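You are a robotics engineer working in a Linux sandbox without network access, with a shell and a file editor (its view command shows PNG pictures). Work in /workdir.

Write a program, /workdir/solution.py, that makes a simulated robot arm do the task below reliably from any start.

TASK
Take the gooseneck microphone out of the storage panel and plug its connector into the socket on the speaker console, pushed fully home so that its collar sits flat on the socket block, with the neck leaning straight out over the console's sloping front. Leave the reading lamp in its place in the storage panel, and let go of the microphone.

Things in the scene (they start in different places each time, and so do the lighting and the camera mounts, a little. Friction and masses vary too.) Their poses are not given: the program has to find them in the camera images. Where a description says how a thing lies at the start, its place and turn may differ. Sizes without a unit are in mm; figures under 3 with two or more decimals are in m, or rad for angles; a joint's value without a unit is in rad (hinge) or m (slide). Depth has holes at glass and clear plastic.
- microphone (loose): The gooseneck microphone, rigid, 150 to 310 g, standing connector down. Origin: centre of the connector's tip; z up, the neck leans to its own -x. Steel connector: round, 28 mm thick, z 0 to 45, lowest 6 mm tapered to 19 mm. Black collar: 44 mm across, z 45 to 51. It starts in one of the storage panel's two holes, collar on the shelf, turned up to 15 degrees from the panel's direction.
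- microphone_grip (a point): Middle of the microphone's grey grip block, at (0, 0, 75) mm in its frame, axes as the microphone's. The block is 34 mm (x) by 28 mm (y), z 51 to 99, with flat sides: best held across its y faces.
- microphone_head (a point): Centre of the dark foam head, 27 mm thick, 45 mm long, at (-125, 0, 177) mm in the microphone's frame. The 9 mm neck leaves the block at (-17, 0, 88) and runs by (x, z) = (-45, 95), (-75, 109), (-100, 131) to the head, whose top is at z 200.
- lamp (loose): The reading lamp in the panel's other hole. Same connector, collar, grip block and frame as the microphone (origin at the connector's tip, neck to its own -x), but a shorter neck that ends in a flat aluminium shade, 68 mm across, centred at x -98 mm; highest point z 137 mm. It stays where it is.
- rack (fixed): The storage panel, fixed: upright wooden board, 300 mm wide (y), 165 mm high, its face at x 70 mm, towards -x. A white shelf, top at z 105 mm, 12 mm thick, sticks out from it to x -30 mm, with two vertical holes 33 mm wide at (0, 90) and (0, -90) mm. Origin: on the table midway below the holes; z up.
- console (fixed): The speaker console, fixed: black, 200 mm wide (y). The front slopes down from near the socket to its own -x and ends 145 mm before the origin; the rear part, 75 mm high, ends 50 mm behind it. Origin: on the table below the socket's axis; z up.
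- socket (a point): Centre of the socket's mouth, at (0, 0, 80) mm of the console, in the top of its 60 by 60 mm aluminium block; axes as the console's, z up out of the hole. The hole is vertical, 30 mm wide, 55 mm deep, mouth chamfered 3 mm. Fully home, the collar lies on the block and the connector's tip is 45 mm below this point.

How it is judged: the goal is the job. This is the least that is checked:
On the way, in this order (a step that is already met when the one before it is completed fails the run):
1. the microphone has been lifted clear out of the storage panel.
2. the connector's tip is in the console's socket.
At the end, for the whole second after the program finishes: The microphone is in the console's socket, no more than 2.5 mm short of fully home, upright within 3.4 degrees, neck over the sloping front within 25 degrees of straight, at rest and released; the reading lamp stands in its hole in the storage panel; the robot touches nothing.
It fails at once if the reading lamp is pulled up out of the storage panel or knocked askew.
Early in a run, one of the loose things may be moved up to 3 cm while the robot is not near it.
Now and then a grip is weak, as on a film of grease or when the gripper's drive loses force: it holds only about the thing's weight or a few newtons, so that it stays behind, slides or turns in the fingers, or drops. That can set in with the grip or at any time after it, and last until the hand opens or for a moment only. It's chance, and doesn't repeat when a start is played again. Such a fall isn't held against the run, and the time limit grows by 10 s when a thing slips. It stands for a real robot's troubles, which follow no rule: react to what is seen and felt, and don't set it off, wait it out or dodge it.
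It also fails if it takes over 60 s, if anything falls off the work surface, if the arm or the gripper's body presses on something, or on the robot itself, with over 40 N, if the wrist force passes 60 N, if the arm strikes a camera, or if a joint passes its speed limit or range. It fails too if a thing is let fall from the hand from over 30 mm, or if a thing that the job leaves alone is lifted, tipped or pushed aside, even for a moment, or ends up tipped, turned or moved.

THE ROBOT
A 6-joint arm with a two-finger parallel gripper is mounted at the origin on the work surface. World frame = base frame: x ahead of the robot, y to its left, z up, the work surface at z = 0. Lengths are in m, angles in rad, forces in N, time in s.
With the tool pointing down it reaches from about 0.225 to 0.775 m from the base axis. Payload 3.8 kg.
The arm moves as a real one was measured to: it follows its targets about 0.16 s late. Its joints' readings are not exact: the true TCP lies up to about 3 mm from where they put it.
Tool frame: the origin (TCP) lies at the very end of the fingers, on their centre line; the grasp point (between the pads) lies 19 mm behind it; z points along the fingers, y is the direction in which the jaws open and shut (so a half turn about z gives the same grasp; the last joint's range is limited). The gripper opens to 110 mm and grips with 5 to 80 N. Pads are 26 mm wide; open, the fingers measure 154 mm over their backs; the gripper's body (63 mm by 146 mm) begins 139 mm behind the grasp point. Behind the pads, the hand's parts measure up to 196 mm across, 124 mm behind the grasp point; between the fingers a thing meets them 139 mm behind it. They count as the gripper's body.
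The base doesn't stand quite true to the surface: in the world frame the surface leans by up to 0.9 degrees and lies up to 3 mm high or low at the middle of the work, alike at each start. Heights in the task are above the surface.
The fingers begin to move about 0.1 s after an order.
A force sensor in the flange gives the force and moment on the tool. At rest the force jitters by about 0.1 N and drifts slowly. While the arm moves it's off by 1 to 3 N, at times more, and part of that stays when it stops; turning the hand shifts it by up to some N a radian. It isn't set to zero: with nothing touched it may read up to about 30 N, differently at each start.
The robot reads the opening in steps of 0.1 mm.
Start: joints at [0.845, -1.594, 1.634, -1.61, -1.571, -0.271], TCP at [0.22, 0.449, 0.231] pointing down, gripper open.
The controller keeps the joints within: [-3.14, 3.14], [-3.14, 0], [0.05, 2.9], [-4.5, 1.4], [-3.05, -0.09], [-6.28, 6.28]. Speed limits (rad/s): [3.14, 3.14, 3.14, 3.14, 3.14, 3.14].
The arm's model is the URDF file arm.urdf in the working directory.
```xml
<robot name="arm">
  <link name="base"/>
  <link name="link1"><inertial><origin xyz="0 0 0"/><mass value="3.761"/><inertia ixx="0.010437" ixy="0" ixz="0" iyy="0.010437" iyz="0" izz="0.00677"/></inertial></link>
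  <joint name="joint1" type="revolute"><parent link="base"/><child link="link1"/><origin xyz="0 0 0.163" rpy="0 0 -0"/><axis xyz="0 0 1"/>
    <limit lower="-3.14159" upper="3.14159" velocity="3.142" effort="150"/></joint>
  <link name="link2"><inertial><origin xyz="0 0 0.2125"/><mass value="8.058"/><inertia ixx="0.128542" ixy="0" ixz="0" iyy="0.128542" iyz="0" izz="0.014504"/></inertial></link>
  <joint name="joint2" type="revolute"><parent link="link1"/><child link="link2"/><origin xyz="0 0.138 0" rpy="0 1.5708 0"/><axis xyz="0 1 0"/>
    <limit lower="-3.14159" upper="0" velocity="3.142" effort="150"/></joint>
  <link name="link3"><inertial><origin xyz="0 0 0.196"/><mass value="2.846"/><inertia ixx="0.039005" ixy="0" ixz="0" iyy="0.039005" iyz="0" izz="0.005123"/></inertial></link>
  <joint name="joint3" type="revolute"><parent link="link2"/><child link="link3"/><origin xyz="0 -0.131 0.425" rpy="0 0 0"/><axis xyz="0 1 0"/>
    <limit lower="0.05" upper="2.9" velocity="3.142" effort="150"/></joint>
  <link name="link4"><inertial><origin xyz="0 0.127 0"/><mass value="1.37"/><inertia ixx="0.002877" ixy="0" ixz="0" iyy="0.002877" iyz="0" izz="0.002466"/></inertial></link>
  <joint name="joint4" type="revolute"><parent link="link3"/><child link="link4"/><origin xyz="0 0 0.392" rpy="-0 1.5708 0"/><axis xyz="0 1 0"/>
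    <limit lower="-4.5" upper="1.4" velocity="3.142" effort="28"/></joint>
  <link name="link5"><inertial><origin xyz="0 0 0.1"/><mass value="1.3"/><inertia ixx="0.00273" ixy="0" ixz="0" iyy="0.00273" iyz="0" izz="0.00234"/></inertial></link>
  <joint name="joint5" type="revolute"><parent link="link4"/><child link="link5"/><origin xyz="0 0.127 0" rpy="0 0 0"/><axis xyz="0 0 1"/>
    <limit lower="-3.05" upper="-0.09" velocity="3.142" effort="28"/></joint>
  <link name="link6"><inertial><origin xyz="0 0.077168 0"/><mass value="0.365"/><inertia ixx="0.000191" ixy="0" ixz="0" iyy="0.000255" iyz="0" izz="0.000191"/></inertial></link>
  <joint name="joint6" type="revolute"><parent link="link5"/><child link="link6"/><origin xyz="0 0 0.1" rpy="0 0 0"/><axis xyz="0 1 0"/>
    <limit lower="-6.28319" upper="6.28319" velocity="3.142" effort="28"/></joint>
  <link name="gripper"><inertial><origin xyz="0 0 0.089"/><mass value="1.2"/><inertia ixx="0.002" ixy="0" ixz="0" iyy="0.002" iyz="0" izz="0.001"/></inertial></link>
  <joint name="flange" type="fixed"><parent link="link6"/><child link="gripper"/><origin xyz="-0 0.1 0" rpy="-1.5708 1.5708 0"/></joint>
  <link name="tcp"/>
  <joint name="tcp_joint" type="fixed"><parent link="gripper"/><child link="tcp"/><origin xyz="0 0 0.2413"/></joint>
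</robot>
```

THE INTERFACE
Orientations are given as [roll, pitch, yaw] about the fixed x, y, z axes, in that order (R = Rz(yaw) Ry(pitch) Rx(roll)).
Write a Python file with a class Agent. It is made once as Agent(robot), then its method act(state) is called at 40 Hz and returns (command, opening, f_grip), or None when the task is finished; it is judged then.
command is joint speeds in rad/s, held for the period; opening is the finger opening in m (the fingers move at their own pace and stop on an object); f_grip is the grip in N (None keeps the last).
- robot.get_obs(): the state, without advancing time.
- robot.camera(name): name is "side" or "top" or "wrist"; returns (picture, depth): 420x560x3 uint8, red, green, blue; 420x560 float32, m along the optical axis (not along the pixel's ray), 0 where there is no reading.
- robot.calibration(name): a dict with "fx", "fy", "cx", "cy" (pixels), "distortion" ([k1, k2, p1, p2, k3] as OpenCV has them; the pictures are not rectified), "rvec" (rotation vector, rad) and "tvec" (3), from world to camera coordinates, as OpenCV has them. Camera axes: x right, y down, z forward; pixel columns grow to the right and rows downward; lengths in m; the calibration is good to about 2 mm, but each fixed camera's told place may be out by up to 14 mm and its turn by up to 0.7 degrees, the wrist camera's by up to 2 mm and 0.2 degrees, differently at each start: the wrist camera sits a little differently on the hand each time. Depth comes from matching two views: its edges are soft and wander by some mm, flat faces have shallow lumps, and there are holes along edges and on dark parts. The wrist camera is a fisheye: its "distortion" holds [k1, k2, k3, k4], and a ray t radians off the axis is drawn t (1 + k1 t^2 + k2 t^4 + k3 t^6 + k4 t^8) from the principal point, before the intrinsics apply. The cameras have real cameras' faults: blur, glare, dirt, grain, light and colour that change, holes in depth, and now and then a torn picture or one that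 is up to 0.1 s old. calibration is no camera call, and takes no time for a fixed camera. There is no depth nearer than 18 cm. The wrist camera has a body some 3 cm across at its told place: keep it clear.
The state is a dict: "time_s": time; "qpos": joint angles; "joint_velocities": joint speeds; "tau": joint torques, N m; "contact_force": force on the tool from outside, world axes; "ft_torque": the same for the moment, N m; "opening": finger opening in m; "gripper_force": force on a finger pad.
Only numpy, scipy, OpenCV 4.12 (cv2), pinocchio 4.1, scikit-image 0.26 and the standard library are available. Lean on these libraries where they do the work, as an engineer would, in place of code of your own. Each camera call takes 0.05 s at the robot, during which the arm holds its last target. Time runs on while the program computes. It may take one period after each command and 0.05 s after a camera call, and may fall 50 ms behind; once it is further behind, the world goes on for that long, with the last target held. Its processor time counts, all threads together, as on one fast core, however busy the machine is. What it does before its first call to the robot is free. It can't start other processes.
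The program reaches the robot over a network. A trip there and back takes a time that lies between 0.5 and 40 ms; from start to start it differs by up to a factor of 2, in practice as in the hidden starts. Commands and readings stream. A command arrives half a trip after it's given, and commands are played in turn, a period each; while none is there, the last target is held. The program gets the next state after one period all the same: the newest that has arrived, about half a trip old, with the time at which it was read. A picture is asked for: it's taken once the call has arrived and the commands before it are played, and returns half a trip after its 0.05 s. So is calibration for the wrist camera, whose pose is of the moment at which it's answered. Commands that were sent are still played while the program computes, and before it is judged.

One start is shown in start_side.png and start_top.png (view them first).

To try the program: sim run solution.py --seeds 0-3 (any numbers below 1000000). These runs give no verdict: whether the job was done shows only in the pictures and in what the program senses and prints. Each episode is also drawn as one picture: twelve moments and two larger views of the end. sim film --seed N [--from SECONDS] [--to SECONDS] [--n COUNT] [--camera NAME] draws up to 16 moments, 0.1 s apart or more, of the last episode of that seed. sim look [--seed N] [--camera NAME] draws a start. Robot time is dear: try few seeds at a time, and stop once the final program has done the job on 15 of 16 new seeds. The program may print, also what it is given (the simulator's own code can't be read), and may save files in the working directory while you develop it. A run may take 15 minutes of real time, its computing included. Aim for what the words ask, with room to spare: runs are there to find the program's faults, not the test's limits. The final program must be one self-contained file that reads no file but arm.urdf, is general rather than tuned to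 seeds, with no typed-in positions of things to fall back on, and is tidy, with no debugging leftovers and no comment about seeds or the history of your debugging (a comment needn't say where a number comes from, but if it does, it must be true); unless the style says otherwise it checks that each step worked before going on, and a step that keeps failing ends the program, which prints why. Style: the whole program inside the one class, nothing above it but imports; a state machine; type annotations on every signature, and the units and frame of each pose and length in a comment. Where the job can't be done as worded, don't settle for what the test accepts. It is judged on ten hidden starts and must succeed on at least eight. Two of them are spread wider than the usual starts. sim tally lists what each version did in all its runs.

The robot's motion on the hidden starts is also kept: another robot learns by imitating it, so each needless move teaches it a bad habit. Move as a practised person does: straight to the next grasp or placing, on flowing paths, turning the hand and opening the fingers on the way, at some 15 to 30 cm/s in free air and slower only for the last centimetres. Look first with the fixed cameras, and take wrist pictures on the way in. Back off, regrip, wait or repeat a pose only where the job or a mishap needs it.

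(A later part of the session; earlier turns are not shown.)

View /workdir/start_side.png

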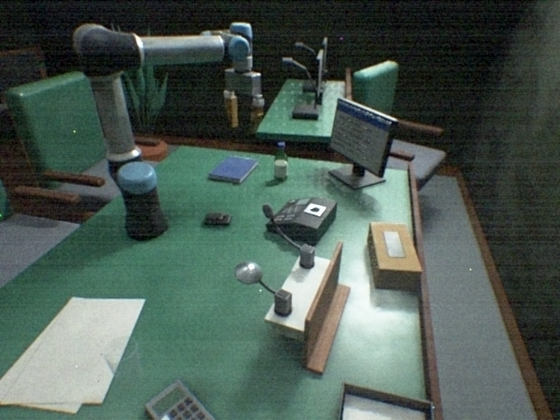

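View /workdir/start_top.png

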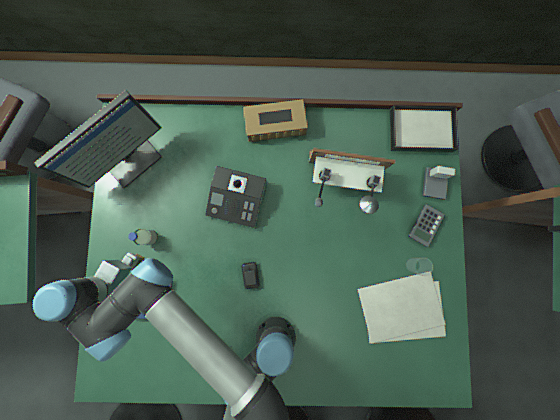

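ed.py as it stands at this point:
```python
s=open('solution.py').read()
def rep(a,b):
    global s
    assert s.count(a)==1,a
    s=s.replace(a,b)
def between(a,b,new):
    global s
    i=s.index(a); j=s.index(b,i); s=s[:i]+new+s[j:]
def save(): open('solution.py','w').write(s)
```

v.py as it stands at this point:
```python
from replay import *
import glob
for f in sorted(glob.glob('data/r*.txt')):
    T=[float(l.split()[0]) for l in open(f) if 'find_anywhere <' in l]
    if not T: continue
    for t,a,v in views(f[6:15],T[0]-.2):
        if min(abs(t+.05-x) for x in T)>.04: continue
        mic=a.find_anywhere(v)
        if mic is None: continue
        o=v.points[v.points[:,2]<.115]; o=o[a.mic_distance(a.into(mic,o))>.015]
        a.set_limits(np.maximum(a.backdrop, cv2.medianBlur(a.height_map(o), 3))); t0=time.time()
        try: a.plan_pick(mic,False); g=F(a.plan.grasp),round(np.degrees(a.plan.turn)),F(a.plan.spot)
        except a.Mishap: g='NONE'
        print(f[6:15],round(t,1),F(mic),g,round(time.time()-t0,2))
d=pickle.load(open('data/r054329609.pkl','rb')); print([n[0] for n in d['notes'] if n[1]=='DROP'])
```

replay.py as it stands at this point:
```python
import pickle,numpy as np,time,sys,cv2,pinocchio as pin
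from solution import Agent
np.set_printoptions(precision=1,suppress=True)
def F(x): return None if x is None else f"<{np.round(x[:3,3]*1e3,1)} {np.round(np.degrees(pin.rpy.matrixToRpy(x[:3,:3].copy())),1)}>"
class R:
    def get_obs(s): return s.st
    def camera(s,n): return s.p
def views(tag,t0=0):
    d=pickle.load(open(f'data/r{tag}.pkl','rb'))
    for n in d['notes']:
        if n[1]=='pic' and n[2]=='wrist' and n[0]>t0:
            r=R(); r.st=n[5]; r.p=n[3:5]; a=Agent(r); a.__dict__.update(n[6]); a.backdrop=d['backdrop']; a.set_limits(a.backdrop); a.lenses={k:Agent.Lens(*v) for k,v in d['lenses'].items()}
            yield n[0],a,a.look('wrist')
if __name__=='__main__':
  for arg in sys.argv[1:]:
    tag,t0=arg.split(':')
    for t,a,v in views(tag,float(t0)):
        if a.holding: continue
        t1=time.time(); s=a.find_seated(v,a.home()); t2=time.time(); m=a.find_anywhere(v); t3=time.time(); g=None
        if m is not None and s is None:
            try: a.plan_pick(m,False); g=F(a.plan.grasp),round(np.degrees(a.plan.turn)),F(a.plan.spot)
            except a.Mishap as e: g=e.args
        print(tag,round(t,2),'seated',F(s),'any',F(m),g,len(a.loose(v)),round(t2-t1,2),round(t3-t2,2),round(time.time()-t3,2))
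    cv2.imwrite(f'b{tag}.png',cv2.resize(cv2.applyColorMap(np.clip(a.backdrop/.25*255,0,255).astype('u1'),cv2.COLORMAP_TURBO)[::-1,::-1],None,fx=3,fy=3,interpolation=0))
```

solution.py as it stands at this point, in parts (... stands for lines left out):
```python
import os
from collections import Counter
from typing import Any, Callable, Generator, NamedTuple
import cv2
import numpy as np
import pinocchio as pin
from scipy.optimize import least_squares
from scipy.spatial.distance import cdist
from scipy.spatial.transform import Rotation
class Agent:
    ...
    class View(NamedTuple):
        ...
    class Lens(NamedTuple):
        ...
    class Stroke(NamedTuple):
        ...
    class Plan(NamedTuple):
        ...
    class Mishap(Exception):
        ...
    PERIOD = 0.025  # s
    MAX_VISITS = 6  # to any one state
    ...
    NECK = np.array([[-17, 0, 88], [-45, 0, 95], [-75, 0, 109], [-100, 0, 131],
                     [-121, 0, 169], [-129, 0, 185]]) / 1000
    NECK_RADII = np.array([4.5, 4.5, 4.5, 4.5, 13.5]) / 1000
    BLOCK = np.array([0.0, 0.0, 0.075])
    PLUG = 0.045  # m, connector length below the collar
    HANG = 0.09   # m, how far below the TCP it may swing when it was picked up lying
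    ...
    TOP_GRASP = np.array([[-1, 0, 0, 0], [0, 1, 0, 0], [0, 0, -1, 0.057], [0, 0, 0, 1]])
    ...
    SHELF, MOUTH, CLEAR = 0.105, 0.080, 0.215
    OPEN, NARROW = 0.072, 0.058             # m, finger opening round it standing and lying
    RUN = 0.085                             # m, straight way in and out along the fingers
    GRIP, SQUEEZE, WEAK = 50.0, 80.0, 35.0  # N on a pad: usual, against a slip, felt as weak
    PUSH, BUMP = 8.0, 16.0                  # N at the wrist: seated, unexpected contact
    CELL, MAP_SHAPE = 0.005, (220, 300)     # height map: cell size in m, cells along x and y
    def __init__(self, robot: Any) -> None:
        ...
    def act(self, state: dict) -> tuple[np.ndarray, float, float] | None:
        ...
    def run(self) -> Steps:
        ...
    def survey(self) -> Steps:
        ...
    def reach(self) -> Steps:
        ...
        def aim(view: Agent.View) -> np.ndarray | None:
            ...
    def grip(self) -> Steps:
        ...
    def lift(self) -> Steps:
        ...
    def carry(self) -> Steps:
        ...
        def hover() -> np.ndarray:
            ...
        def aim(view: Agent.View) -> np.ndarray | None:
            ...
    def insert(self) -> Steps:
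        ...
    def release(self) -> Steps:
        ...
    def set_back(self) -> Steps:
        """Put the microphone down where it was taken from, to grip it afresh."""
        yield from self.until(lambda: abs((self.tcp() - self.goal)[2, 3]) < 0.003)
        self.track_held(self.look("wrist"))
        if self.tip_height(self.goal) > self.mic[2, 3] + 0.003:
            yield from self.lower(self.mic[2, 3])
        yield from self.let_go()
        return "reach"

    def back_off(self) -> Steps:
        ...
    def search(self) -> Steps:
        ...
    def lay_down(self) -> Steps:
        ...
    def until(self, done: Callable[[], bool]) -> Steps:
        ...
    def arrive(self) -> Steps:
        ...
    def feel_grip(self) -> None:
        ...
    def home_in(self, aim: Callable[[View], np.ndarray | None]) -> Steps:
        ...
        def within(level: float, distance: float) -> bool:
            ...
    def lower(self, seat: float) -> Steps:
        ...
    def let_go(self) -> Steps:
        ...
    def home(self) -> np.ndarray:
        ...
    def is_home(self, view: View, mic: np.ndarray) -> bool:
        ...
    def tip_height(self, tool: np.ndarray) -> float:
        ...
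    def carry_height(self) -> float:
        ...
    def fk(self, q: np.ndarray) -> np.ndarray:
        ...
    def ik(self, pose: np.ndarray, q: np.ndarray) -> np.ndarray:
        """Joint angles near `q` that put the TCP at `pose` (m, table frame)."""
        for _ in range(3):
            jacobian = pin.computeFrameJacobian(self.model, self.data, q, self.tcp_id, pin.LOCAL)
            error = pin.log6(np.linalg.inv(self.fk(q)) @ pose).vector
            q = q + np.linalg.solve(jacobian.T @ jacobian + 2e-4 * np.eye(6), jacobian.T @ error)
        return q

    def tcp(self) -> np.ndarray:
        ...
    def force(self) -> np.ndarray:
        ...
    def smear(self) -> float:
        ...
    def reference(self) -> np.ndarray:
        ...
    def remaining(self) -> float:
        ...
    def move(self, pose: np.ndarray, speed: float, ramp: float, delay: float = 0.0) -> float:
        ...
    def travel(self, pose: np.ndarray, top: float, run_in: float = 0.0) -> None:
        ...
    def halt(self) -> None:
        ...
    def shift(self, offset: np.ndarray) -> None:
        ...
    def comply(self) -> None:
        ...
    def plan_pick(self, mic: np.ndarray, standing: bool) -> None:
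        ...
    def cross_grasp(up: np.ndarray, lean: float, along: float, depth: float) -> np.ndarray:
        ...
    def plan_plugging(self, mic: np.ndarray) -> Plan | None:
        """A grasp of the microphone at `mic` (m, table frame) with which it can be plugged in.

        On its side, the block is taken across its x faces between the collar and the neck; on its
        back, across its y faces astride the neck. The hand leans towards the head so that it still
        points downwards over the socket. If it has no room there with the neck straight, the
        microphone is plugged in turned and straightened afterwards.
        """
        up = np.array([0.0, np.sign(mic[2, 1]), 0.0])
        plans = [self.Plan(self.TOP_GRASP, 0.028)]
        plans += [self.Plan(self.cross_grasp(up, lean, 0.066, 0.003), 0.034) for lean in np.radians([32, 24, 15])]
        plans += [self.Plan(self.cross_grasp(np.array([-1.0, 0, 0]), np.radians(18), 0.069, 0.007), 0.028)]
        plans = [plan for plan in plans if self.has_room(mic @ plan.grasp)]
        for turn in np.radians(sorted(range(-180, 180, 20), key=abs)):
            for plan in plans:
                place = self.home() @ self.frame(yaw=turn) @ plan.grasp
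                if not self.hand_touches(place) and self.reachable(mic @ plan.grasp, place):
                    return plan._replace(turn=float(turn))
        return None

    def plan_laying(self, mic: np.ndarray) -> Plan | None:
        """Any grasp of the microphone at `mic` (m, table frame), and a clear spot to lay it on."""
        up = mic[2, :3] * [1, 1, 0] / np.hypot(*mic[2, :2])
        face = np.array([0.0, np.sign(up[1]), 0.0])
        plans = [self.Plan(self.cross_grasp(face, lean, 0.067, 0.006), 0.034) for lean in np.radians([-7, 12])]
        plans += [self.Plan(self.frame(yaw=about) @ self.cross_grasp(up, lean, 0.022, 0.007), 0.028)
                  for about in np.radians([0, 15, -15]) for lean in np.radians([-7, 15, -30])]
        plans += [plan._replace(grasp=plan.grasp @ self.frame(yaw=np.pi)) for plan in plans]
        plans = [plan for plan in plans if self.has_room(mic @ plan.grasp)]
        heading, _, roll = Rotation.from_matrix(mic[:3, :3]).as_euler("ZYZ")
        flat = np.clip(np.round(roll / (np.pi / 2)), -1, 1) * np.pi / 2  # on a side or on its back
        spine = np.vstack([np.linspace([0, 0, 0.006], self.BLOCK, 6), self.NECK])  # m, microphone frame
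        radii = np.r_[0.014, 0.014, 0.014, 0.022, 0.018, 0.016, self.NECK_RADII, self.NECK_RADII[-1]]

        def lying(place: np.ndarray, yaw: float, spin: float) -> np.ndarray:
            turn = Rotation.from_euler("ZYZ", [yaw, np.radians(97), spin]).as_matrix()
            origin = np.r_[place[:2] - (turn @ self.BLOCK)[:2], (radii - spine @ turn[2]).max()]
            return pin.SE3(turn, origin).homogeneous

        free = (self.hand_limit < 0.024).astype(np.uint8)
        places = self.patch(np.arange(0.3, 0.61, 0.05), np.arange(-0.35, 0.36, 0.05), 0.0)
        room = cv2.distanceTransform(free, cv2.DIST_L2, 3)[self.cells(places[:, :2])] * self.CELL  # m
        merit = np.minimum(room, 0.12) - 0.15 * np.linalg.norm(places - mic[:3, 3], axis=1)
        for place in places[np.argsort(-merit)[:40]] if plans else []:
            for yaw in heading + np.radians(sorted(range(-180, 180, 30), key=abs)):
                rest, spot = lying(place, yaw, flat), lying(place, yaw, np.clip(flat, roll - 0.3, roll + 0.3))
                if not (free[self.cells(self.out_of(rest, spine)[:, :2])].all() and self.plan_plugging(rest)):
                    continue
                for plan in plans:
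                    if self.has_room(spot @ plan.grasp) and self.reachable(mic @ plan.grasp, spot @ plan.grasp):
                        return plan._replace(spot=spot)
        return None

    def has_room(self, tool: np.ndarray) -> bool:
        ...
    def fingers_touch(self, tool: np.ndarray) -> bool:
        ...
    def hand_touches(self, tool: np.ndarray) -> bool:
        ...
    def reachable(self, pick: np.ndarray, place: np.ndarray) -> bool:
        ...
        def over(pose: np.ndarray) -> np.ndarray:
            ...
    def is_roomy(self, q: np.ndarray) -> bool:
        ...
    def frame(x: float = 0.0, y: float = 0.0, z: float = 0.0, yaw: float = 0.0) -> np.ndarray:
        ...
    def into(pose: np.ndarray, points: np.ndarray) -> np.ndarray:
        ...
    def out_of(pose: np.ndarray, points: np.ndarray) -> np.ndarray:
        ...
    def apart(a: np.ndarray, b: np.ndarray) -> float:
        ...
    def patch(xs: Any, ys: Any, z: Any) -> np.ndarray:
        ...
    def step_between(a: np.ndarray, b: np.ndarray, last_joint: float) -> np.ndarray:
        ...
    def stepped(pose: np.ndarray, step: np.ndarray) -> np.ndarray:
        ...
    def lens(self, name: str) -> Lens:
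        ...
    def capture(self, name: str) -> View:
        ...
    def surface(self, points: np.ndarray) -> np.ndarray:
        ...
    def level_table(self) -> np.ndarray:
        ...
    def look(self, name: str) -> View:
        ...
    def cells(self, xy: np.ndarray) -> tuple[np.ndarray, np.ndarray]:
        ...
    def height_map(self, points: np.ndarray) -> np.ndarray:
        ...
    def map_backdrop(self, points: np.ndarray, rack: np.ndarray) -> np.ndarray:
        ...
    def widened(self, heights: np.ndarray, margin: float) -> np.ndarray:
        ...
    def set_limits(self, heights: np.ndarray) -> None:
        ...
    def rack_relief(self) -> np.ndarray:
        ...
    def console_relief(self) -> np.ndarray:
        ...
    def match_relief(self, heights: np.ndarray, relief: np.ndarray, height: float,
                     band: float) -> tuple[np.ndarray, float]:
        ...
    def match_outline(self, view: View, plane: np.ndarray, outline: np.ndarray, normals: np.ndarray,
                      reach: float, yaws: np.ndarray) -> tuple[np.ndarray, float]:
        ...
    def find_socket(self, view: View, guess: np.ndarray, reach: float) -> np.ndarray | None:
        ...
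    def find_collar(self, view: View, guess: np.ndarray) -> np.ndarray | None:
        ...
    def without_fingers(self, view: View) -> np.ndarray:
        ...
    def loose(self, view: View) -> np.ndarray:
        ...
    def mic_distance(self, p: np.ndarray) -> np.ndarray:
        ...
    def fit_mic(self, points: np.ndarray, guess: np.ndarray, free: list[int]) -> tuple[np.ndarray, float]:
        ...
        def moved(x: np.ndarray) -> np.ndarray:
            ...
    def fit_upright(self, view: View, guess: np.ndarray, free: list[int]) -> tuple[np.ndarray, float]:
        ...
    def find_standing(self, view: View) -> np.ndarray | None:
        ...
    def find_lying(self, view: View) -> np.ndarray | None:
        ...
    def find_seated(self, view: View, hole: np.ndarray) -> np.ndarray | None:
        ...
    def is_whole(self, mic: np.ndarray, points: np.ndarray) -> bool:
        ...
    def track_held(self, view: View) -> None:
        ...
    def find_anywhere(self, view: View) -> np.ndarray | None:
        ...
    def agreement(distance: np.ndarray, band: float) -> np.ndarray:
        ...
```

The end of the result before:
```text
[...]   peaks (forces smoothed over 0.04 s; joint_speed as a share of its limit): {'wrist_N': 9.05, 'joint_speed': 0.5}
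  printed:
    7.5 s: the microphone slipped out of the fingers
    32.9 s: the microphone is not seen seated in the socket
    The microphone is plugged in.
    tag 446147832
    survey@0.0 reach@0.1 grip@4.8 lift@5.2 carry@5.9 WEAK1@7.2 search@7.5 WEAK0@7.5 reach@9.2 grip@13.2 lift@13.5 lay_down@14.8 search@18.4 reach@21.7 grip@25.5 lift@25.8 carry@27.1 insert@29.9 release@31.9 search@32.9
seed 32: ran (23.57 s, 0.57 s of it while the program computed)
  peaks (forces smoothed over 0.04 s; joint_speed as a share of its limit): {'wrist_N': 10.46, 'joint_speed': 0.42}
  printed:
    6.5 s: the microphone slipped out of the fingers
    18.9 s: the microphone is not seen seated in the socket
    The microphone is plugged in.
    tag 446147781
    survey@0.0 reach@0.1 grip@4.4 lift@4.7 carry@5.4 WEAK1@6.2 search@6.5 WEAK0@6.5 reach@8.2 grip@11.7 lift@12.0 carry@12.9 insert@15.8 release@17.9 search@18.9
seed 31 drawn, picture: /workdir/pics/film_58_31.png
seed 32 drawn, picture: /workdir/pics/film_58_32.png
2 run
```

```bash
cd /workdir; python3 - <<'E'
from ed import *
rep("""        plans = [plan for plan in plans if self.has_room(mic @ plan.grasp)]
        heading""","""        plans = [plan for plan in plans
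                 if self.has_room(mic @ plan.grasp) and self.reachable(mic @ plan.grasp, mic @ plan.grasp)]
        heading""")
rep("[:40]] if plans","[:20]] if plans")
rep("""            yield from self.lower(self.mic[2, 3])
        yield from self.let_go()
""","""            yield from self.lower(self.mic[2, 3])
        if self.tip_height(self.tcp()) > self.mic[2, 3] + 0.02:
            raise self.Mishap("back_off", "the microphone would not go back, so it is carried on")
        yield from self.let_go()
""")
save()
E
cat > v3.py <<'E'
from replay import *
img=np.full((900,1500,3),255,'u1')
for k,tag in enumerate(['576567029','589435204','265988636']):
    d=pickle.load(open(f'data/r{tag}.pkl','rb')); L=d['log']; a=Agent(type('R',(),{'get_obs':lambda s:L[0][0]})())
    t=np.array([l[0]['time_s'] for l in L]); P=np.array([a.fk(l[0]['qpos'])[:3,3] for l in L]); v=np.linalg.norm(np.gradient(P,t,axis=0),axis=1)
    y0=290+300*k
    for g in(0,.1,.2,.3): cv2.line(img,(0,int(y0-g*800)),(1500,int(y0-g*800)),(210,210,210))
    cv2.polylines(img,[np.c_[t*95,y0-v*800].astype('i4')],False,(0,0,200),2); cv2.polylines(img,[np.c_[t*95,y0-P[:,2]*800].astype('i4')],False,(200,0,0),1)
    for n in d['notes']:
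        if n[1]=='state': cv2.putText(img,n[2],(int(n[0]*95),y0-270+15*(len(n[2])%2)),0,.45,0)
cv2.imwrite('o.png',img)
for r in(.3,.72,.775,.8,.82):
  for ang,yaw in((-.7,.6),(.3,-.6),(-.2,0)):
    a=Agent(type('R',(),{'get_obs':lambda s:L[0][0]})()); g=a.frame(r*np.cos(ang),r*np.sin(ang),.06,yaw)@a.TOP_GRASP
    a.travel(g,.29); a.machine=iter(int,1); vm=e=0;q3=9
    while a.remaining():
        c=a.act(L[0][0]); vm=max(vm,abs(c[0]).max()); e=max(e,np.linalg.norm((a.fk(a.q)-a.reference())[:3,3])); q3=min(q3,a.q[2])
    print(r,ang,round(vm,2),round(e*1e3,1),round(q3,2),round(np.linalg.norm((a.fk(a.q)-g)[:3,3])*1e3,1))
E
python3 v3.py
```

View /workdir/o.png

```text
0.3 -0.7 1.32 0.0 1.63 0.0
0.3 0.3 0.9 0.0 1.63 0.0
0.3 -0.2 1.02 0.0 1.63 0.0
0.72 -0.7 0.94 0.0 0.8 0.0
0.72 0.3 0.78 0.0 0.79 0.0
0.72 -0.2 0.84 0.0 0.79 0.0
0.775 -0.7 1.38 0.0 0.43 0.0
0.775 0.3 1.25 0.0 0.42 0.0
0.775 -0.2 1.29 0.0 0.43 0.0
0.8 -0.7 2.4 37.7 0.08 0.0
0.8 0.3 2.4 42.8 0.08 0.0
0.8 -0.2 2.4 40.3 0.08 0.0
0.82 -0.7 2.4 136.7 0.08 0.0
0.82 0.3 2.4 128.1 0.08 0.0
0.82 -0.2 2.4 126.5 0.08 0.0
```

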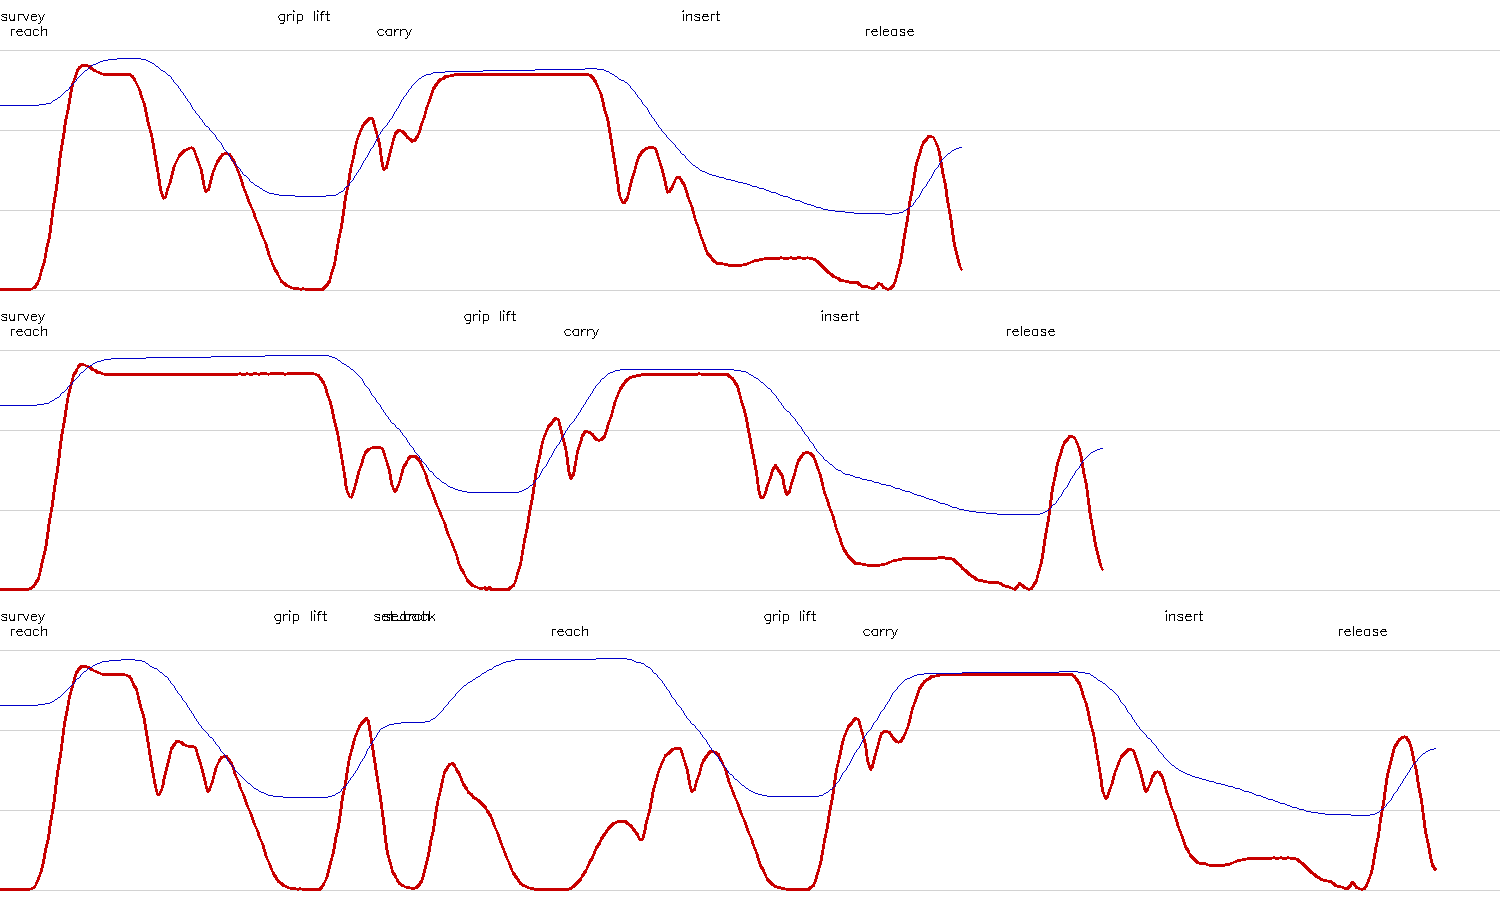

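```bash
cd /workdir; python3 - <<'E'
from ed import *
rep("""            q = q + np.linalg.solve(jacobian.T @ jacobian + 2e-4 * np.eye(6), jacobian.T @ error)""",
"""            damping = 2e-4 + 0.5 * np.linalg.norm(error[:3])  # keeps it calm at the edge of reach
            q = q + np.linalg.solve(jacobian.T @ jacobian + damping * np.eye(6), jacobian.T @ error)""")
save()
E
python3 v3.py; python3 v.py | awk '{print $1,$2,$(NF-1),$NF}' | tr '\n' ';'; awk 'length>115' solution.py; wc solution.py; sed -n 1,470p solution.py
```

```text
0.3 -0.7 1.32 0.0 1.63 0.0
0.3 0.3 0.9 0.0 1.63 0.0
0.3 -0.2 1.02 0.0 1.63 0.0
0.72 -0.7 0.94 0.0 0.8 0.0
0.72 0.3 0.78 0.0 0.79 0.0
0.72 -0.2 0.84 0.0 0.79 0.0
0.775 -0.7 1.38 0.0 0.43 0.0
0.775 0.3 1.24 0.0 0.42 0.0
0.775 -0.2 1.29 0.0 0.43 0.0
0.8 -0.7 2.4 19.6 0.08 0.0
0.8 0.3 2.4 20.9 0.08 0.0
0.8 -0.2 2.4 20.6 0.08 0.0
0.82 -0.7 2.4 37.9 0.08 0.0
0.82 0.3 2.4 38.4 0.08 0.0
0.82 -0.2 2.4 38.3 0.08 0.0
054329609 6.9 -56.9]>') 0.2;054329609 18.9 None) 0.03;054329609 30.6 None) 0.03;054329609 42.2 None) 0.03;101514673 9.3 None) 0.03;236447745 7.0 None) 0.02;287671864 7.2 None) 0.02;394635862 7.6 -39.7]>') 0.38;394635862 19.6 None) 0.04;412138972 15.6 NONE 12.81;412220319 8.2 88.3]>') 0.74;446147781 8.2 None) 0.02;446147832 9.1 -13.1]>') 0.3;446147832 21.6 None) 0.02;608499735 9.0 79.4]>') 0.16;608585647 8.5 14.1]>') 0.3;608585688 8.7 -25.5]>') 0.25;608585693 9.6 66.8]>') 0.28;768380385 9.0 12.8]>') 0.35;768476559 8.3 47.7]>') 0.23;768498460 7.3 -93.1]>') 0.27;768538114 12.0 None) 0.23;798930379 8.7 -55.4]>') 0.34;798930379 14.7 -55.1]>') 0.33;798930379 20.6 -55.]>') 0.33;798930379 26.4 -55.5]>') 0.33;798930379 32.3 -55.4]>') 0.33;799036321 9.3 None) 0.03;799049762 10.3 None) 0.12;985631540 8.3 None) 0.06;985643684 9.8 None) 0.06;985729172 7.3 -49.4]>') 0.28;[4.8833]  [4.8833] [4.8833];        if not self.holding and self.apart(pose, self.goal) < 0.01 and np.linalg.norm((pose - self.goal)[:3, :3]) < 0.2:
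        delay = self.move(self.frame(z=top - entry[2, 3]) @ entry, 0.27, 0.5, delay if height < self.CLEAR else 0.0)
        for pose in (over(pick), pick @ back, pick, over(pick), over(place), place, place @ back, over(place @ back)):
                    and cdist(np.vstack([wrist, hand]), upper_arm).min() > 0.15 and cdist(hand, forearm).min() > 0.1)
        return view._replace(points=self.out_of(level, view.points), camera=level @ view.camera, tool=level @ view.tool)
 1032  6703 57448 solution.py
import os
from collections import Counter
from typing import Any, Callable, Generator, NamedTuple

import cv2
import numpy as np
import pinocchio as pin
from scipy.optimize import least_squares
from scipy.spatial.distance import cdist
from scipy.spatial.transform import Rotation


class Agent:
    """Takes the gooseneck microphone from the storage panel and plugs it into the console.

    A state machine: survey -> reach -> grip -> lift -> carry -> insert -> release -> done.
    Mishaps lead through set_back, back_off, search and lay_down. A state is a generator that
    yields once per control period and returns the name of the next state.

    Units are m, rad, s and N. A pose is a 4x4 matrix. Poses and points are in the table frame
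    (the base frame, levelled so that the work surface is z = 0) unless another frame is named.
    """

    class View(NamedTuple):
        name: str           # the camera's
        gray: np.ndarray    # the picture
        points: np.ndarray  # Nx3 depth readings; m, table frame
        camera: np.ndarray  # camera pose; m, table frame
        tool: np.ndarray    # TCP pose when the picture was taken; m, table frame

    class Lens(NamedTuple):
        matrix: np.ndarray      # intrinsics; pixels
        distortion: np.ndarray
        rays: np.ndarray        # one per pixel; camera frame, z = 1
        mount: np.ndarray       # camera pose; m, tool frame (wrist) or base frame (fixed)

    class Stroke(NamedTuple):
        start: float      # s, on the motion clock
        span: float       # s, from the start until it begins to slow down
        ramp: float       # s, to speed up and to slow down
        step: np.ndarray  # shift (m) and swing (rad) in the table frame, twist about tool z (rad)

    class Plan(NamedTuple):
        grasp: np.ndarray               # TCP pose; m, microphone frame
        width: float                    # m, of the part between the pads
        turn: float = 0.0               # yaw to plug it in at; rad, socket frame
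        spot: np.ndarray | None = None  # pose to lay it down at instead; m, table frame

    class Mishap(Exception):
        """Leaves the running state. Arguments: the next state's name and the reason."""

    Steps = Generator[None, None, Any]

    PERIOD = 0.025  # s
    MAX_VISITS = 6  # to any one state

    # Microphone frame, m: centre line of the neck and head, the links' radii, the block's centre.
    NECK = np.array([[-17, 0, 88], [-45, 0, 95], [-75, 0, 109], [-100, 0, 131],
                     [-121, 0, 169], [-129, 0, 185]]) / 1000
    NECK_RADII = np.array([4.5, 4.5, 4.5, 4.5, 13.5]) / 1000
    BLOCK = np.array([0.0, 0.0, 0.075])
    PLUG = 0.045  # m, connector length below the collar
    HANG = 0.09   # m, how far below the TCP it may swing when it was picked up lying
    # TCP pose for the grasp from above, wrist camera on the side away from the neck; m, microphone frame.
    TOP_GRASP = np.array([[-1, 0, 0, 0], [0, 1, 0, 0], [0, 0, -1, 0.057], [0, 0, 0, 1]])

    # Heights above the surface, m. CLEAR is above the panel and the lamp that stands in it.
    SHELF, MOUTH, CLEAR = 0.105, 0.080, 0.215
    OPEN, NARROW = 0.072, 0.058             # m, finger opening round it standing and lying
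    RUN = 0.085                             # m, straight way in and out along the fingers
    GRIP, SQUEEZE, WEAK = 50.0, 80.0, 35.0  # N on a pad: usual, against a slip, felt as weak
    PUSH, BUMP = 8.0, 16.0                  # N at the wrist: seated, unexpected contact
    CELL, MAP_SHAPE = 0.005, (220, 300)     # height map: cell size in m, cells along x and y

    def __init__(self, robot: Any) -> None:
        urdf = os.path.join(os.path.dirname(os.path.abspath(__file__)), "arm.urdf")
        self.model = pin.buildModelFromUrdf(urdf if os.path.exists(urdf) else "arm.urdf")
        self.data = self.model.createData()
        self.tcp_id = self.model.getFrameId("tcp")
        self.robot = robot
        self.state = robot.get_obs()
        self.lenses: dict[str, Agent.Lens] = {}

        self.table = np.eye(4)                     # table frame's pose; m, base frame
        self.floors = np.zeros(3)                  # surface height in the latest wrist views; m
        self.map_origin = np.array([-0.1, -0.75])  # m, table frame
        self.backdrop = np.zeros(self.MAP_SHAPE)   # heights of all but the microphone; m
        self.finger_limit = self.backdrop          # least height for the fingers; m
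        self.hand_limit = self.backdrop            # least height for the rest of the hand; m
        self.margin = 0.005                        # m, kept between the fingers and other things
        self.registered = False                    # whether the wrist view has corrected the survey
        self.socket = np.eye(4)                    # socket mouth's pose; m, table frame
        self.mic = np.eye(4)                       # microphone's resting pose; m, table frame
        self.stored = np.eye(4)                    # its pose in the storage panel; m, table frame
        self.standing = True                       # whether it rests upright in a hole
        self.plan = self.Plan(self.TOP_GRASP, 0.028)
        self.middle = 0.0                          # jaws' middle as the camera sees it; m, tool y
        self.holding = False
        self.held = np.eye(4)                      # held microphone's pose; m, tool frame
        self.fit_bias = np.eye(4)                  # that pose in the frame of its depth fit; m

        self.q = np.array(self.state["qpos"])      # commanded joint angles; rad
        self.clock = 0.0                           # s of motion commanded so far
        self.strokes: list[Agent.Stroke] = []
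        self.base = self.goal = self.fk(self.q)    # TCP before and after the strokes; m, table frame
        self.opening = self.state["opening"]       # m
        self.grip_force = self.GRIP                # N
        self.tare = np.array(self.state["contact_force"])  # N, base frame
        self.machine = self.run()

    def act(self, state: dict) -> tuple[np.ndarray, float, float] | None:
        """Advance one period. Returns joint speeds (rad/s), opening (m) and grip (N)."""
        self.state = state
        try:
            next(self.machine)
        except StopIteration:
            return None
        self.clock += self.PERIOD
        target = np.clip(self.ik(self.reference(), self.q),
                         self.model.lowerPositionLimit + 0.03, self.model.upperPositionLimit - 0.03)
        speeds = (target - self.q) / self.PERIOD
        speeds /= max(1.0, np.abs(speeds).max() / 2.4)
        self.q = self.q + speeds * self.PERIOD
        return speeds, self.opening, self.grip_force

    def run(self) -> Steps:
        """Run the states until the job is done or a step keeps failing."""
        states = {state.__name__: state for state in (
            self.survey, self.reach, self.grip, self.lift, self.carry, self.insert, self.release,
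            self.set_back, self.back_off, self.search, self.lay_down)}
        name, reason, visits = "survey", "", Counter()
        while name in states and visits[name] < self.MAX_VISITS:
            visits[name] += 1
            try:
                name = yield from states[name]()
            except self.Mishap as mishap:
                name, reason = mishap.args
                print(f"{self.state['time_s']:.1f} s: {reason}")
                self.halt()
        print("The microphone is plugged in." if name == "done" else f"Giving up: {reason}")

    # ---------------------------------------------------------------- states

    def survey(self) -> Steps:
        """Find the panel and the console from above, and tell the microphone from the lamp."""
        under_hand = self.level_table()
        view = self.look("top")
        points = view.points
        heights = self.height_map(points)
        rack, rack_score = self.match_relief(heights, self.rack_relief(), 0.13, 0.04)
        console, console_score = self.match_relief(heights, self.console_relief(), 0.07, 0.02)
        socket = self.find_socket(view, console @ self.frame(z=self.MOUTH), 0.055)
        holes = [rack @ self.frame(y=y, z=self.SHELF - self.PLUG) for y in (0.09, -0.09)]
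        heads, votes = [], []
        for hole in holes:
            p = self.into(hole, points)  # m, frame of the thing in this hole
            shade = (np.hypot(p[:, 0] + 0.098, p[:, 1]) < 0.05) & (abs(p[:, 2] - 0.125) < 0.015)
            heads.append(p[(np.hypot(p[:, 0] + 0.125, p[:, 1]) < 0.055) & (abs(p[:, 2] - 0.18) < 0.028)])
            votes.append(3 * len(heads[-1]) - shade.sum())
        if socket is None or min(rack_score, console_score) < 0.55 or abs(votes[0] - votes[1]) < 30:
            yield
            raise self.Mishap("survey", "the panel, microphone and console could not all be made out")
        self.mic, head = holes[np.argmax(votes)], heads[np.argmax(votes)]
        if len(head) > 3:
            x, y, _ = np.median(head, axis=0)
            self.mic = self.mic @ self.frame(yaw=np.arctan2(-y, -x))
        self.stored, self.socket = self.mic, socket
        self.backdrop = self.map_backdrop(np.vstack([points, under_hand]), rack)
        self.set_limits(self.backdrop)
        return "reach"

    def reach(self) -> Steps:
        """Bring the open fingers round the grip block, correcting from wrist pictures."""
        grasp = self.plan.grasp @ self.frame(y=-self.middle)  # m, microphone frame
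        slow = min(np.linalg.norm((self.mic @ grasp - self.goal)[:3, 3]), 0.012)  # m, the last stretch
        short = self.frame(z=-slow)

        def aim(view: Agent.View) -> np.ndarray | None:
            mic = self.find_standing(view) if self.standing else self.find_lying(view)
            if mic is None:
                return None
            self.mic = mic
            return mic @ grasp @ short

        self.opening = self.OPEN if self.standing else self.NARROW
        head = self.out_of(self.mic, self.NECK[-1])  # m, table frame
        self.travel(self.mic @ grasp @ short, max(self.CLEAR + 0.015, head[2] + 0.045),
                    run_in=0.0 if self.standing else self.RUN - slow)
        if not (yield from self.home_in(aim)):
            raise self.Mishap("search", "the microphone is not where it was expected")
        if self.standing and not self.registered:
            error = (self.mic - self.stored)[:2, 3]  # m, the top camera's, shared by all that it saw
            self.map_origin = self.map_origin + error
            self.socket = self.frame(*error) @ self.socket
            self.stored, self.registered = self.mic, True
        self.move(self.mic @ grasp, 0.05, 0.2, self.remaining() - 0.3)
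        yield from self.arrive()
        return "grip"

    def grip(self) -> Steps:
        """Close on the block, giving way sideways, and measure how it sits in the fingers."""
        self.opening, self.grip_force = 0.0, self.GRIP
        still = 0
        for _ in range(50):
            before = self.state["opening"]
            self.comply()
            yield
            closed = before < 0.048 and abs(before - self.state["opening"]) < 0.0003
            still = still + 1 if closed else 0
            if still >= 2 and np.linalg.norm(self.force()[:2]) < 5.0:
                break
        if not -0.005 < self.state["opening"] - self.plan.width < 0.002:
            raise self.Mishap("search", "the fingers did not close where they should")
        view = self.look("wrist")
        self.held = self.frame(y=self.middle) @ np.linalg.inv(self.plan.grasp)
        collar = self.find_collar(view, self.mic) if self.standing else None
        if collar is not None:
            self.held[:3, 3] = self.into(view.tool, collar[:3, 3])
            self.middle = self.held[1, 3]
        fit, _ = self.fit_mic(self.into(view.tool, self.loose(view)), self.held,
                              [0, 2, 4] if self.standing else [0, 1, 2, 4])
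        if not self.standing:
            self.held = fit
        self.fit_bias = np.linalg.inv(fit) @ self.held
        self.mic = view.tool @ self.held
        self.holding = True
        return "lift"

    def lift(self) -> Steps:
        """Draw the microphone straight up and check that it comes along."""
        delay = self.move(self.frame(z=self.carry_height() - self.goal[2, 3]) @ self.goal, 0.22, 0.4)
        end = self.clock + delay - 0.1
        yield from self.until(lambda: self.clock >= end or self.state["gripper_force"] < self.WEAK)
        if self.state["gripper_force"] < self.WEAK:
            raise self.Mishap("set_back", "the grip went weak")
        before = self.held
        self.track_held(self.look("wrist"))
        if np.linalg.norm((self.held - before)[:3, 3]) > 0.012:
            raise self.Mishap("set_back", "the microphone slid in the fingers")
        return "carry" if self.plan.spot is None else "lay_down"

    def carry(self) -> Steps:
        """Bring the connector's tip just above the socket, correcting from wrist pictures."""
        def hover() -> np.ndarray:
            return self.socket @ self.frame(z=0.008, yaw=self.plan.turn) @ np.linalg.inv(self.held)

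        def aim(view: Agent.View) -> np.ndarray | None:
            self.track_held(view)
            socket = self.find_socket(view, self.socket, 0.03)
            if socket is None:
                return None
            self.socket = socket
            return hover()

        self.travel(hover(), self.carry_height())
        if not (yield from self.home_in(aim)):
            raise self.Mishap("carry", "the socket could not be pinned down")
        yield from self.until(lambda: self.remaining() < 0.2 and self.apart(self.tcp(), self.goal) < 0.002)
        return "insert"

    def insert(self) -> Steps:
        """Push the connector down the socket until the collar bears on the block."""
        yield from self.lower(self.MOUTH - self.PLUG)
        if self.tip_height(self.tcp()) > self.MOUTH - self.PLUG + 0.004:
            self.track_held(self.look("wrist"))
            if self.tip_height(self.tcp()) > self.MOUTH - 0.025:
                raise self.Mishap("back_off", "the connector caught at the socket's mouth")
        return "release"

    def release(self) -> Steps:
        """Let go, draw back along the fingers and check the result."""
        yield from self.let_go()
        self.move(self.goal @ self.frame(z=-self.RUN), 0.2, 0.3)
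        yield from self.arrive()
        view = self.look("wrist")
        mic = self.find_seated(view, self.home())
        if mic is None:
            raise self.Mishap("search", "the microphone is not seen seated in the socket")
        if not self.is_home(view, mic):
            self.plan_pick(mic, standing=True)
            raise self.Mishap("reach", "the microphone does not sit straight and fully home")
        return "done"

    def set_back(self) -> Steps:
        """Put the microphone down where it was taken from, to grip it afresh."""
        yield from self.until(lambda: abs((self.tcp() - self.goal)[2, 3]) < 0.003)
        self.track_held(self.look("wrist"))
        if self.tip_height(self.goal) > self.mic[2, 3] + 0.003:
            yield from self.lower(self.mic[2, 3])
        if self.tip_height(self.tcp()) > self.mic[2, 3] + 0.02:
            raise self.Mishap("back_off", "the microphone would not go back, so it is carried on")
        yield from self.let_go()
        return "reach"

    def back_off(self) -> Steps:
        """Give way to a contact, then try again from above."""
        force = self.force()
        self.base = self.goal = self.tcp()
        self.move(self.frame(*0.012 * force / max(np.linalg.norm(force), self.PUSH)) @ self.goal, 0.06, 0.15)
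        while self.remaining():
            yield
        if not self.holding:
            self.margin += 0.005
            return "search"
        return "carry" if self.plan.spot is None else "lay_down"

    def search(self) -> Steps:
        """Look down on where the microphone was last, find it in any pose and plan a grasp."""
        x, y, z = self.tcp()[:3, 3]  # m, table frame
        was_shut = self.opening == 0.0
        yield from self.let_go()
        if was_shut and z < self.CLEAR:
            self.move(self.goal @ self.frame(z=-0.05), 0.2, 0.3)
        for back, aside in ((0.05, 0), (0.17, 0), (0.1, 0.3), (0.1, -0.3)):  # m and rad about the base
            lookout = self.frame(yaw=np.arctan2(y, x) + aside) @ self.TOP_GRASP
            lookout[:3, 3] = -lookout[:3, 0] * np.clip(np.hypot(x, y) - back, 0.3, 0.7) + [0, 0, 0.29]
            if self.fingers_touch(lookout) or self.hand_touches(lookout):
                continue
            self.travel(lookout, lookout[2, 3])
            yield from self.until(lambda: self.tcp()[2, 3] > self.CLEAR)
            self.opening = self.OPEN
            yield from self.arrive()
            view = self.look("wrist")
            for hole in (self.home(), self.stored):
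                mic = self.find_seated(view, hole)
                if mic is not None:
                    self.plan_pick(mic, standing=True)
                    return "done" if self.is_home(view, mic) else "reach"
            mic = self.find_anywhere(view)
            if mic is not None:
                others = view.points[view.points[:, 2] < self.SHELF + 0.01]  # what the fingers could meet
                others = others[self.mic_distance(self.into(mic, others)) > 0.015]
                self.set_limits(np.maximum(self.backdrop, cv2.medianBlur(self.height_map(others), 3)))
                self.plan_pick(mic, standing=False)
                return "reach"
        raise self.Mishap("stop", "the microphone is nowhere to be seen")

    def lay_down(self) -> Steps:
        """Lay a fallen microphone on clear surface, where it can be gripped for plugging in."""
        self.travel(self.frame(z=0.02) @ self.plan.spot @ np.linalg.inv(self.held), self.carry_height())
        yield from self.until(lambda: self.remaining() < 0.1)
        yield from self.lower(self.plan.spot[2, 3])
        return "search"

    # ---------------------------------------------------------------- steps that the states share

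    def until(self, done: Callable[[], bool]) -> Steps:
        """Let the planned motion run until `done`, watching the grip and the wrist force."""
        deadline = self.clock + self.remaining() + 2.0
        while not done():
            yield
            self.feel_grip()
            if np.linalg.norm(self.force()) > self.BUMP:
                raise self.Mishap("back_off", "the hand met something")
            if self.clock > deadline:
                raise self.Mishap("back_off", "the hand did not get to its goal")
            self.tare = self.tare + 0.06 * self.force()

    def arrive(self) -> Steps:
        """Let the planned motion run to its end."""
        yield from self.until(lambda: not self.remaining()
                              and np.linalg.norm((self.tcp() - self.goal)[:3, 3]) < 0.002)

    def feel_grip(self) -> None:
        """Squeeze harder if the grip weakens, and notice if the fingers have run empty."""
        if self.holding and self.state["opening"] < 0.004:
            raise self.Mishap("search", "the microphone slipped out of the fingers")
        if self.holding and self.state["gripper_force"] < self.WEAK:
            self.grip_force = self.SQUEEZE

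    def home_in(self, aim: Callable[[View], np.ndarray | None]) -> Steps:
        """Steer the running approach to the TCP pose that `aim` reads from wrist views.

        Returns True once a view taken with little sideways motion confirms the goal.
        """
        def within(level: float, distance: float) -> bool:
            step = self.step_between(self.tcp(), self.goal, 0.0)
            return (np.hypot(*step[:2]) < level and np.linalg.norm(step[:3]) < distance
                    and np.linalg.norm(step[3:]) < 0.2)

        yield from self.until(lambda: within(0.03, 0.2))
        for _ in range(5):
            steady = self.smear() < 0.0015 and within(0.004, 0.1)
            goal = aim(self.look("wrist"))
            if goal is not None:
                change = np.linalg.norm((goal - self.goal)[:3, 3])
                self.move(goal, 0.1, 0.15)
                if steady and change < 0.006:
                    return True
            soonest = self.clock + 0.1
            yield from self.until(lambda: self.clock > soonest and self.smear() < 0.0015 and within(0.004, 0.1))
        return False

    def lower(self, seat: float) -> Steps:
        """Lower the held tip, giving way sideways, to the height `seat` (m) or until it stalls."""
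        lowest, since = np.inf, self.clock
        while self.clock - since < 0.7:
            gap = self.tip_height(self.tcp()) - seat          # m, as measured
            planned = self.tip_height(self.reference()) - seat  # m, as commanded
            pressing = self.force()[2] > self.PUSH
            if pressing:
                self.shift(np.array([0, 0, max(gap - planned - 0.0007, 0.0)]))
            else:
                speed = np.interp(planned, [0.002, 0.008, 0.032, 0.038], [0.009, 0.04, 0.04, 0.03])
                self.shift(np.array([0, 0, -speed * self.PERIOD]))
            if gap < (0.004 if pressing else -0.004):
                return
            if gap < lowest - 0.0005:
                lowest, since = gap, self.clock
            self.comply()
            yield
            self.feel_grip()

    def let_go(self) -> Steps:
        """Open the fingers until they are clear of the block."""
        self.holding, self.opening = False, self.OPEN if self.standing else self.NARROW
        for _ in range(40):
            yield
            if self.state["opening"] > 0.04:
                self.tare = np.array(self.state["contact_force"])
                return
        raise self.Mishap("stop", "the fingers do not open")

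    def home(self) -> np.ndarray:
        """Microphone's pose when the job is done; m, table frame."""
        return self.socket @ self.frame(z=-self.PLUG)

    def is_home(self, view: View, mic: np.ndarray) -> bool:
        """Whether an upright pose (m, table frame) found in `view` is fully home, neck straight.

        Its height is taken against the console's top beside the socket, 5 mm below the mouth.
        """
        p = self.into(self.socket, view.points)
        top = p[(abs(p[:, 0]) < 0.025) & (abs(abs(p[:, 1]) - 0.065) < 0.02) & (abs(p[:, 2] + 0.005) < 0.006), 2]
        off = np.linalg.inv(self.home()) @ mic
        short = off[2, 3] - (np.median(top) + 0.005 if len(top) > 20 else 0.0)
        return bool(np.hypot(*off[:2, 3]) < 0.012 and short < 0.002 and off[0, 0] > np.cos(np.radians(10)))

    def tip_height(self, tool: np.ndarray) -> float:
        """Height (m) of the held connector's tip with the TCP at `tool`."""
        return float((tool @ self.held)[2, 3])

    def carry_height(self) -> float:
        """TCP height (m) at which the held microphone passes over everything."""
        return self.CLEAR + (self.held[2, 3] if self.standing else self.HANG)

    # ---------------------------------------------------------------- motion

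    def fk(self, q: np.ndarray) -> np.ndarray:
        """TCP pose (m, table frame) at the joint angles `q`."""
        pin.framesForwardKinematics(self.model, self.data, np.asarray(q))
        return np.linalg.inv(self.table) @ self.data.oMf[self.tcp_id].homogeneous

    def ik(self, pose: np.ndarray, q: np.ndarray) -> np.ndarray:
        """Joint angles near `q` that put the TCP at `pose` (m, table frame)."""
        for _ in range(3):
            jacobian = pin.computeFrameJacobian(self.model, self.data, q, self.tcp_id, pin.LOCAL)
            error = pin.log6(np.linalg.inv(self.fk(q)) @ pose).vector
            damping = 2e-4 + 0.5 * np.linalg.norm(error[:3])  # keeps it calm at the edge of reach
            q = q + np.linalg.solve(jacobian.T @ jacobian + damping * np.eye(6), jacobian.T @ error)
        return q

    def tcp(self) -> np.ndarray:
        """Measured TCP pose; m, table frame."""
        return self.fk(self.state["qpos"])

    def force(self) -> np.ndarray:
        """Contact force on the tool; N, base axes."""
        return self.state["contact_force"] - self.tare
```

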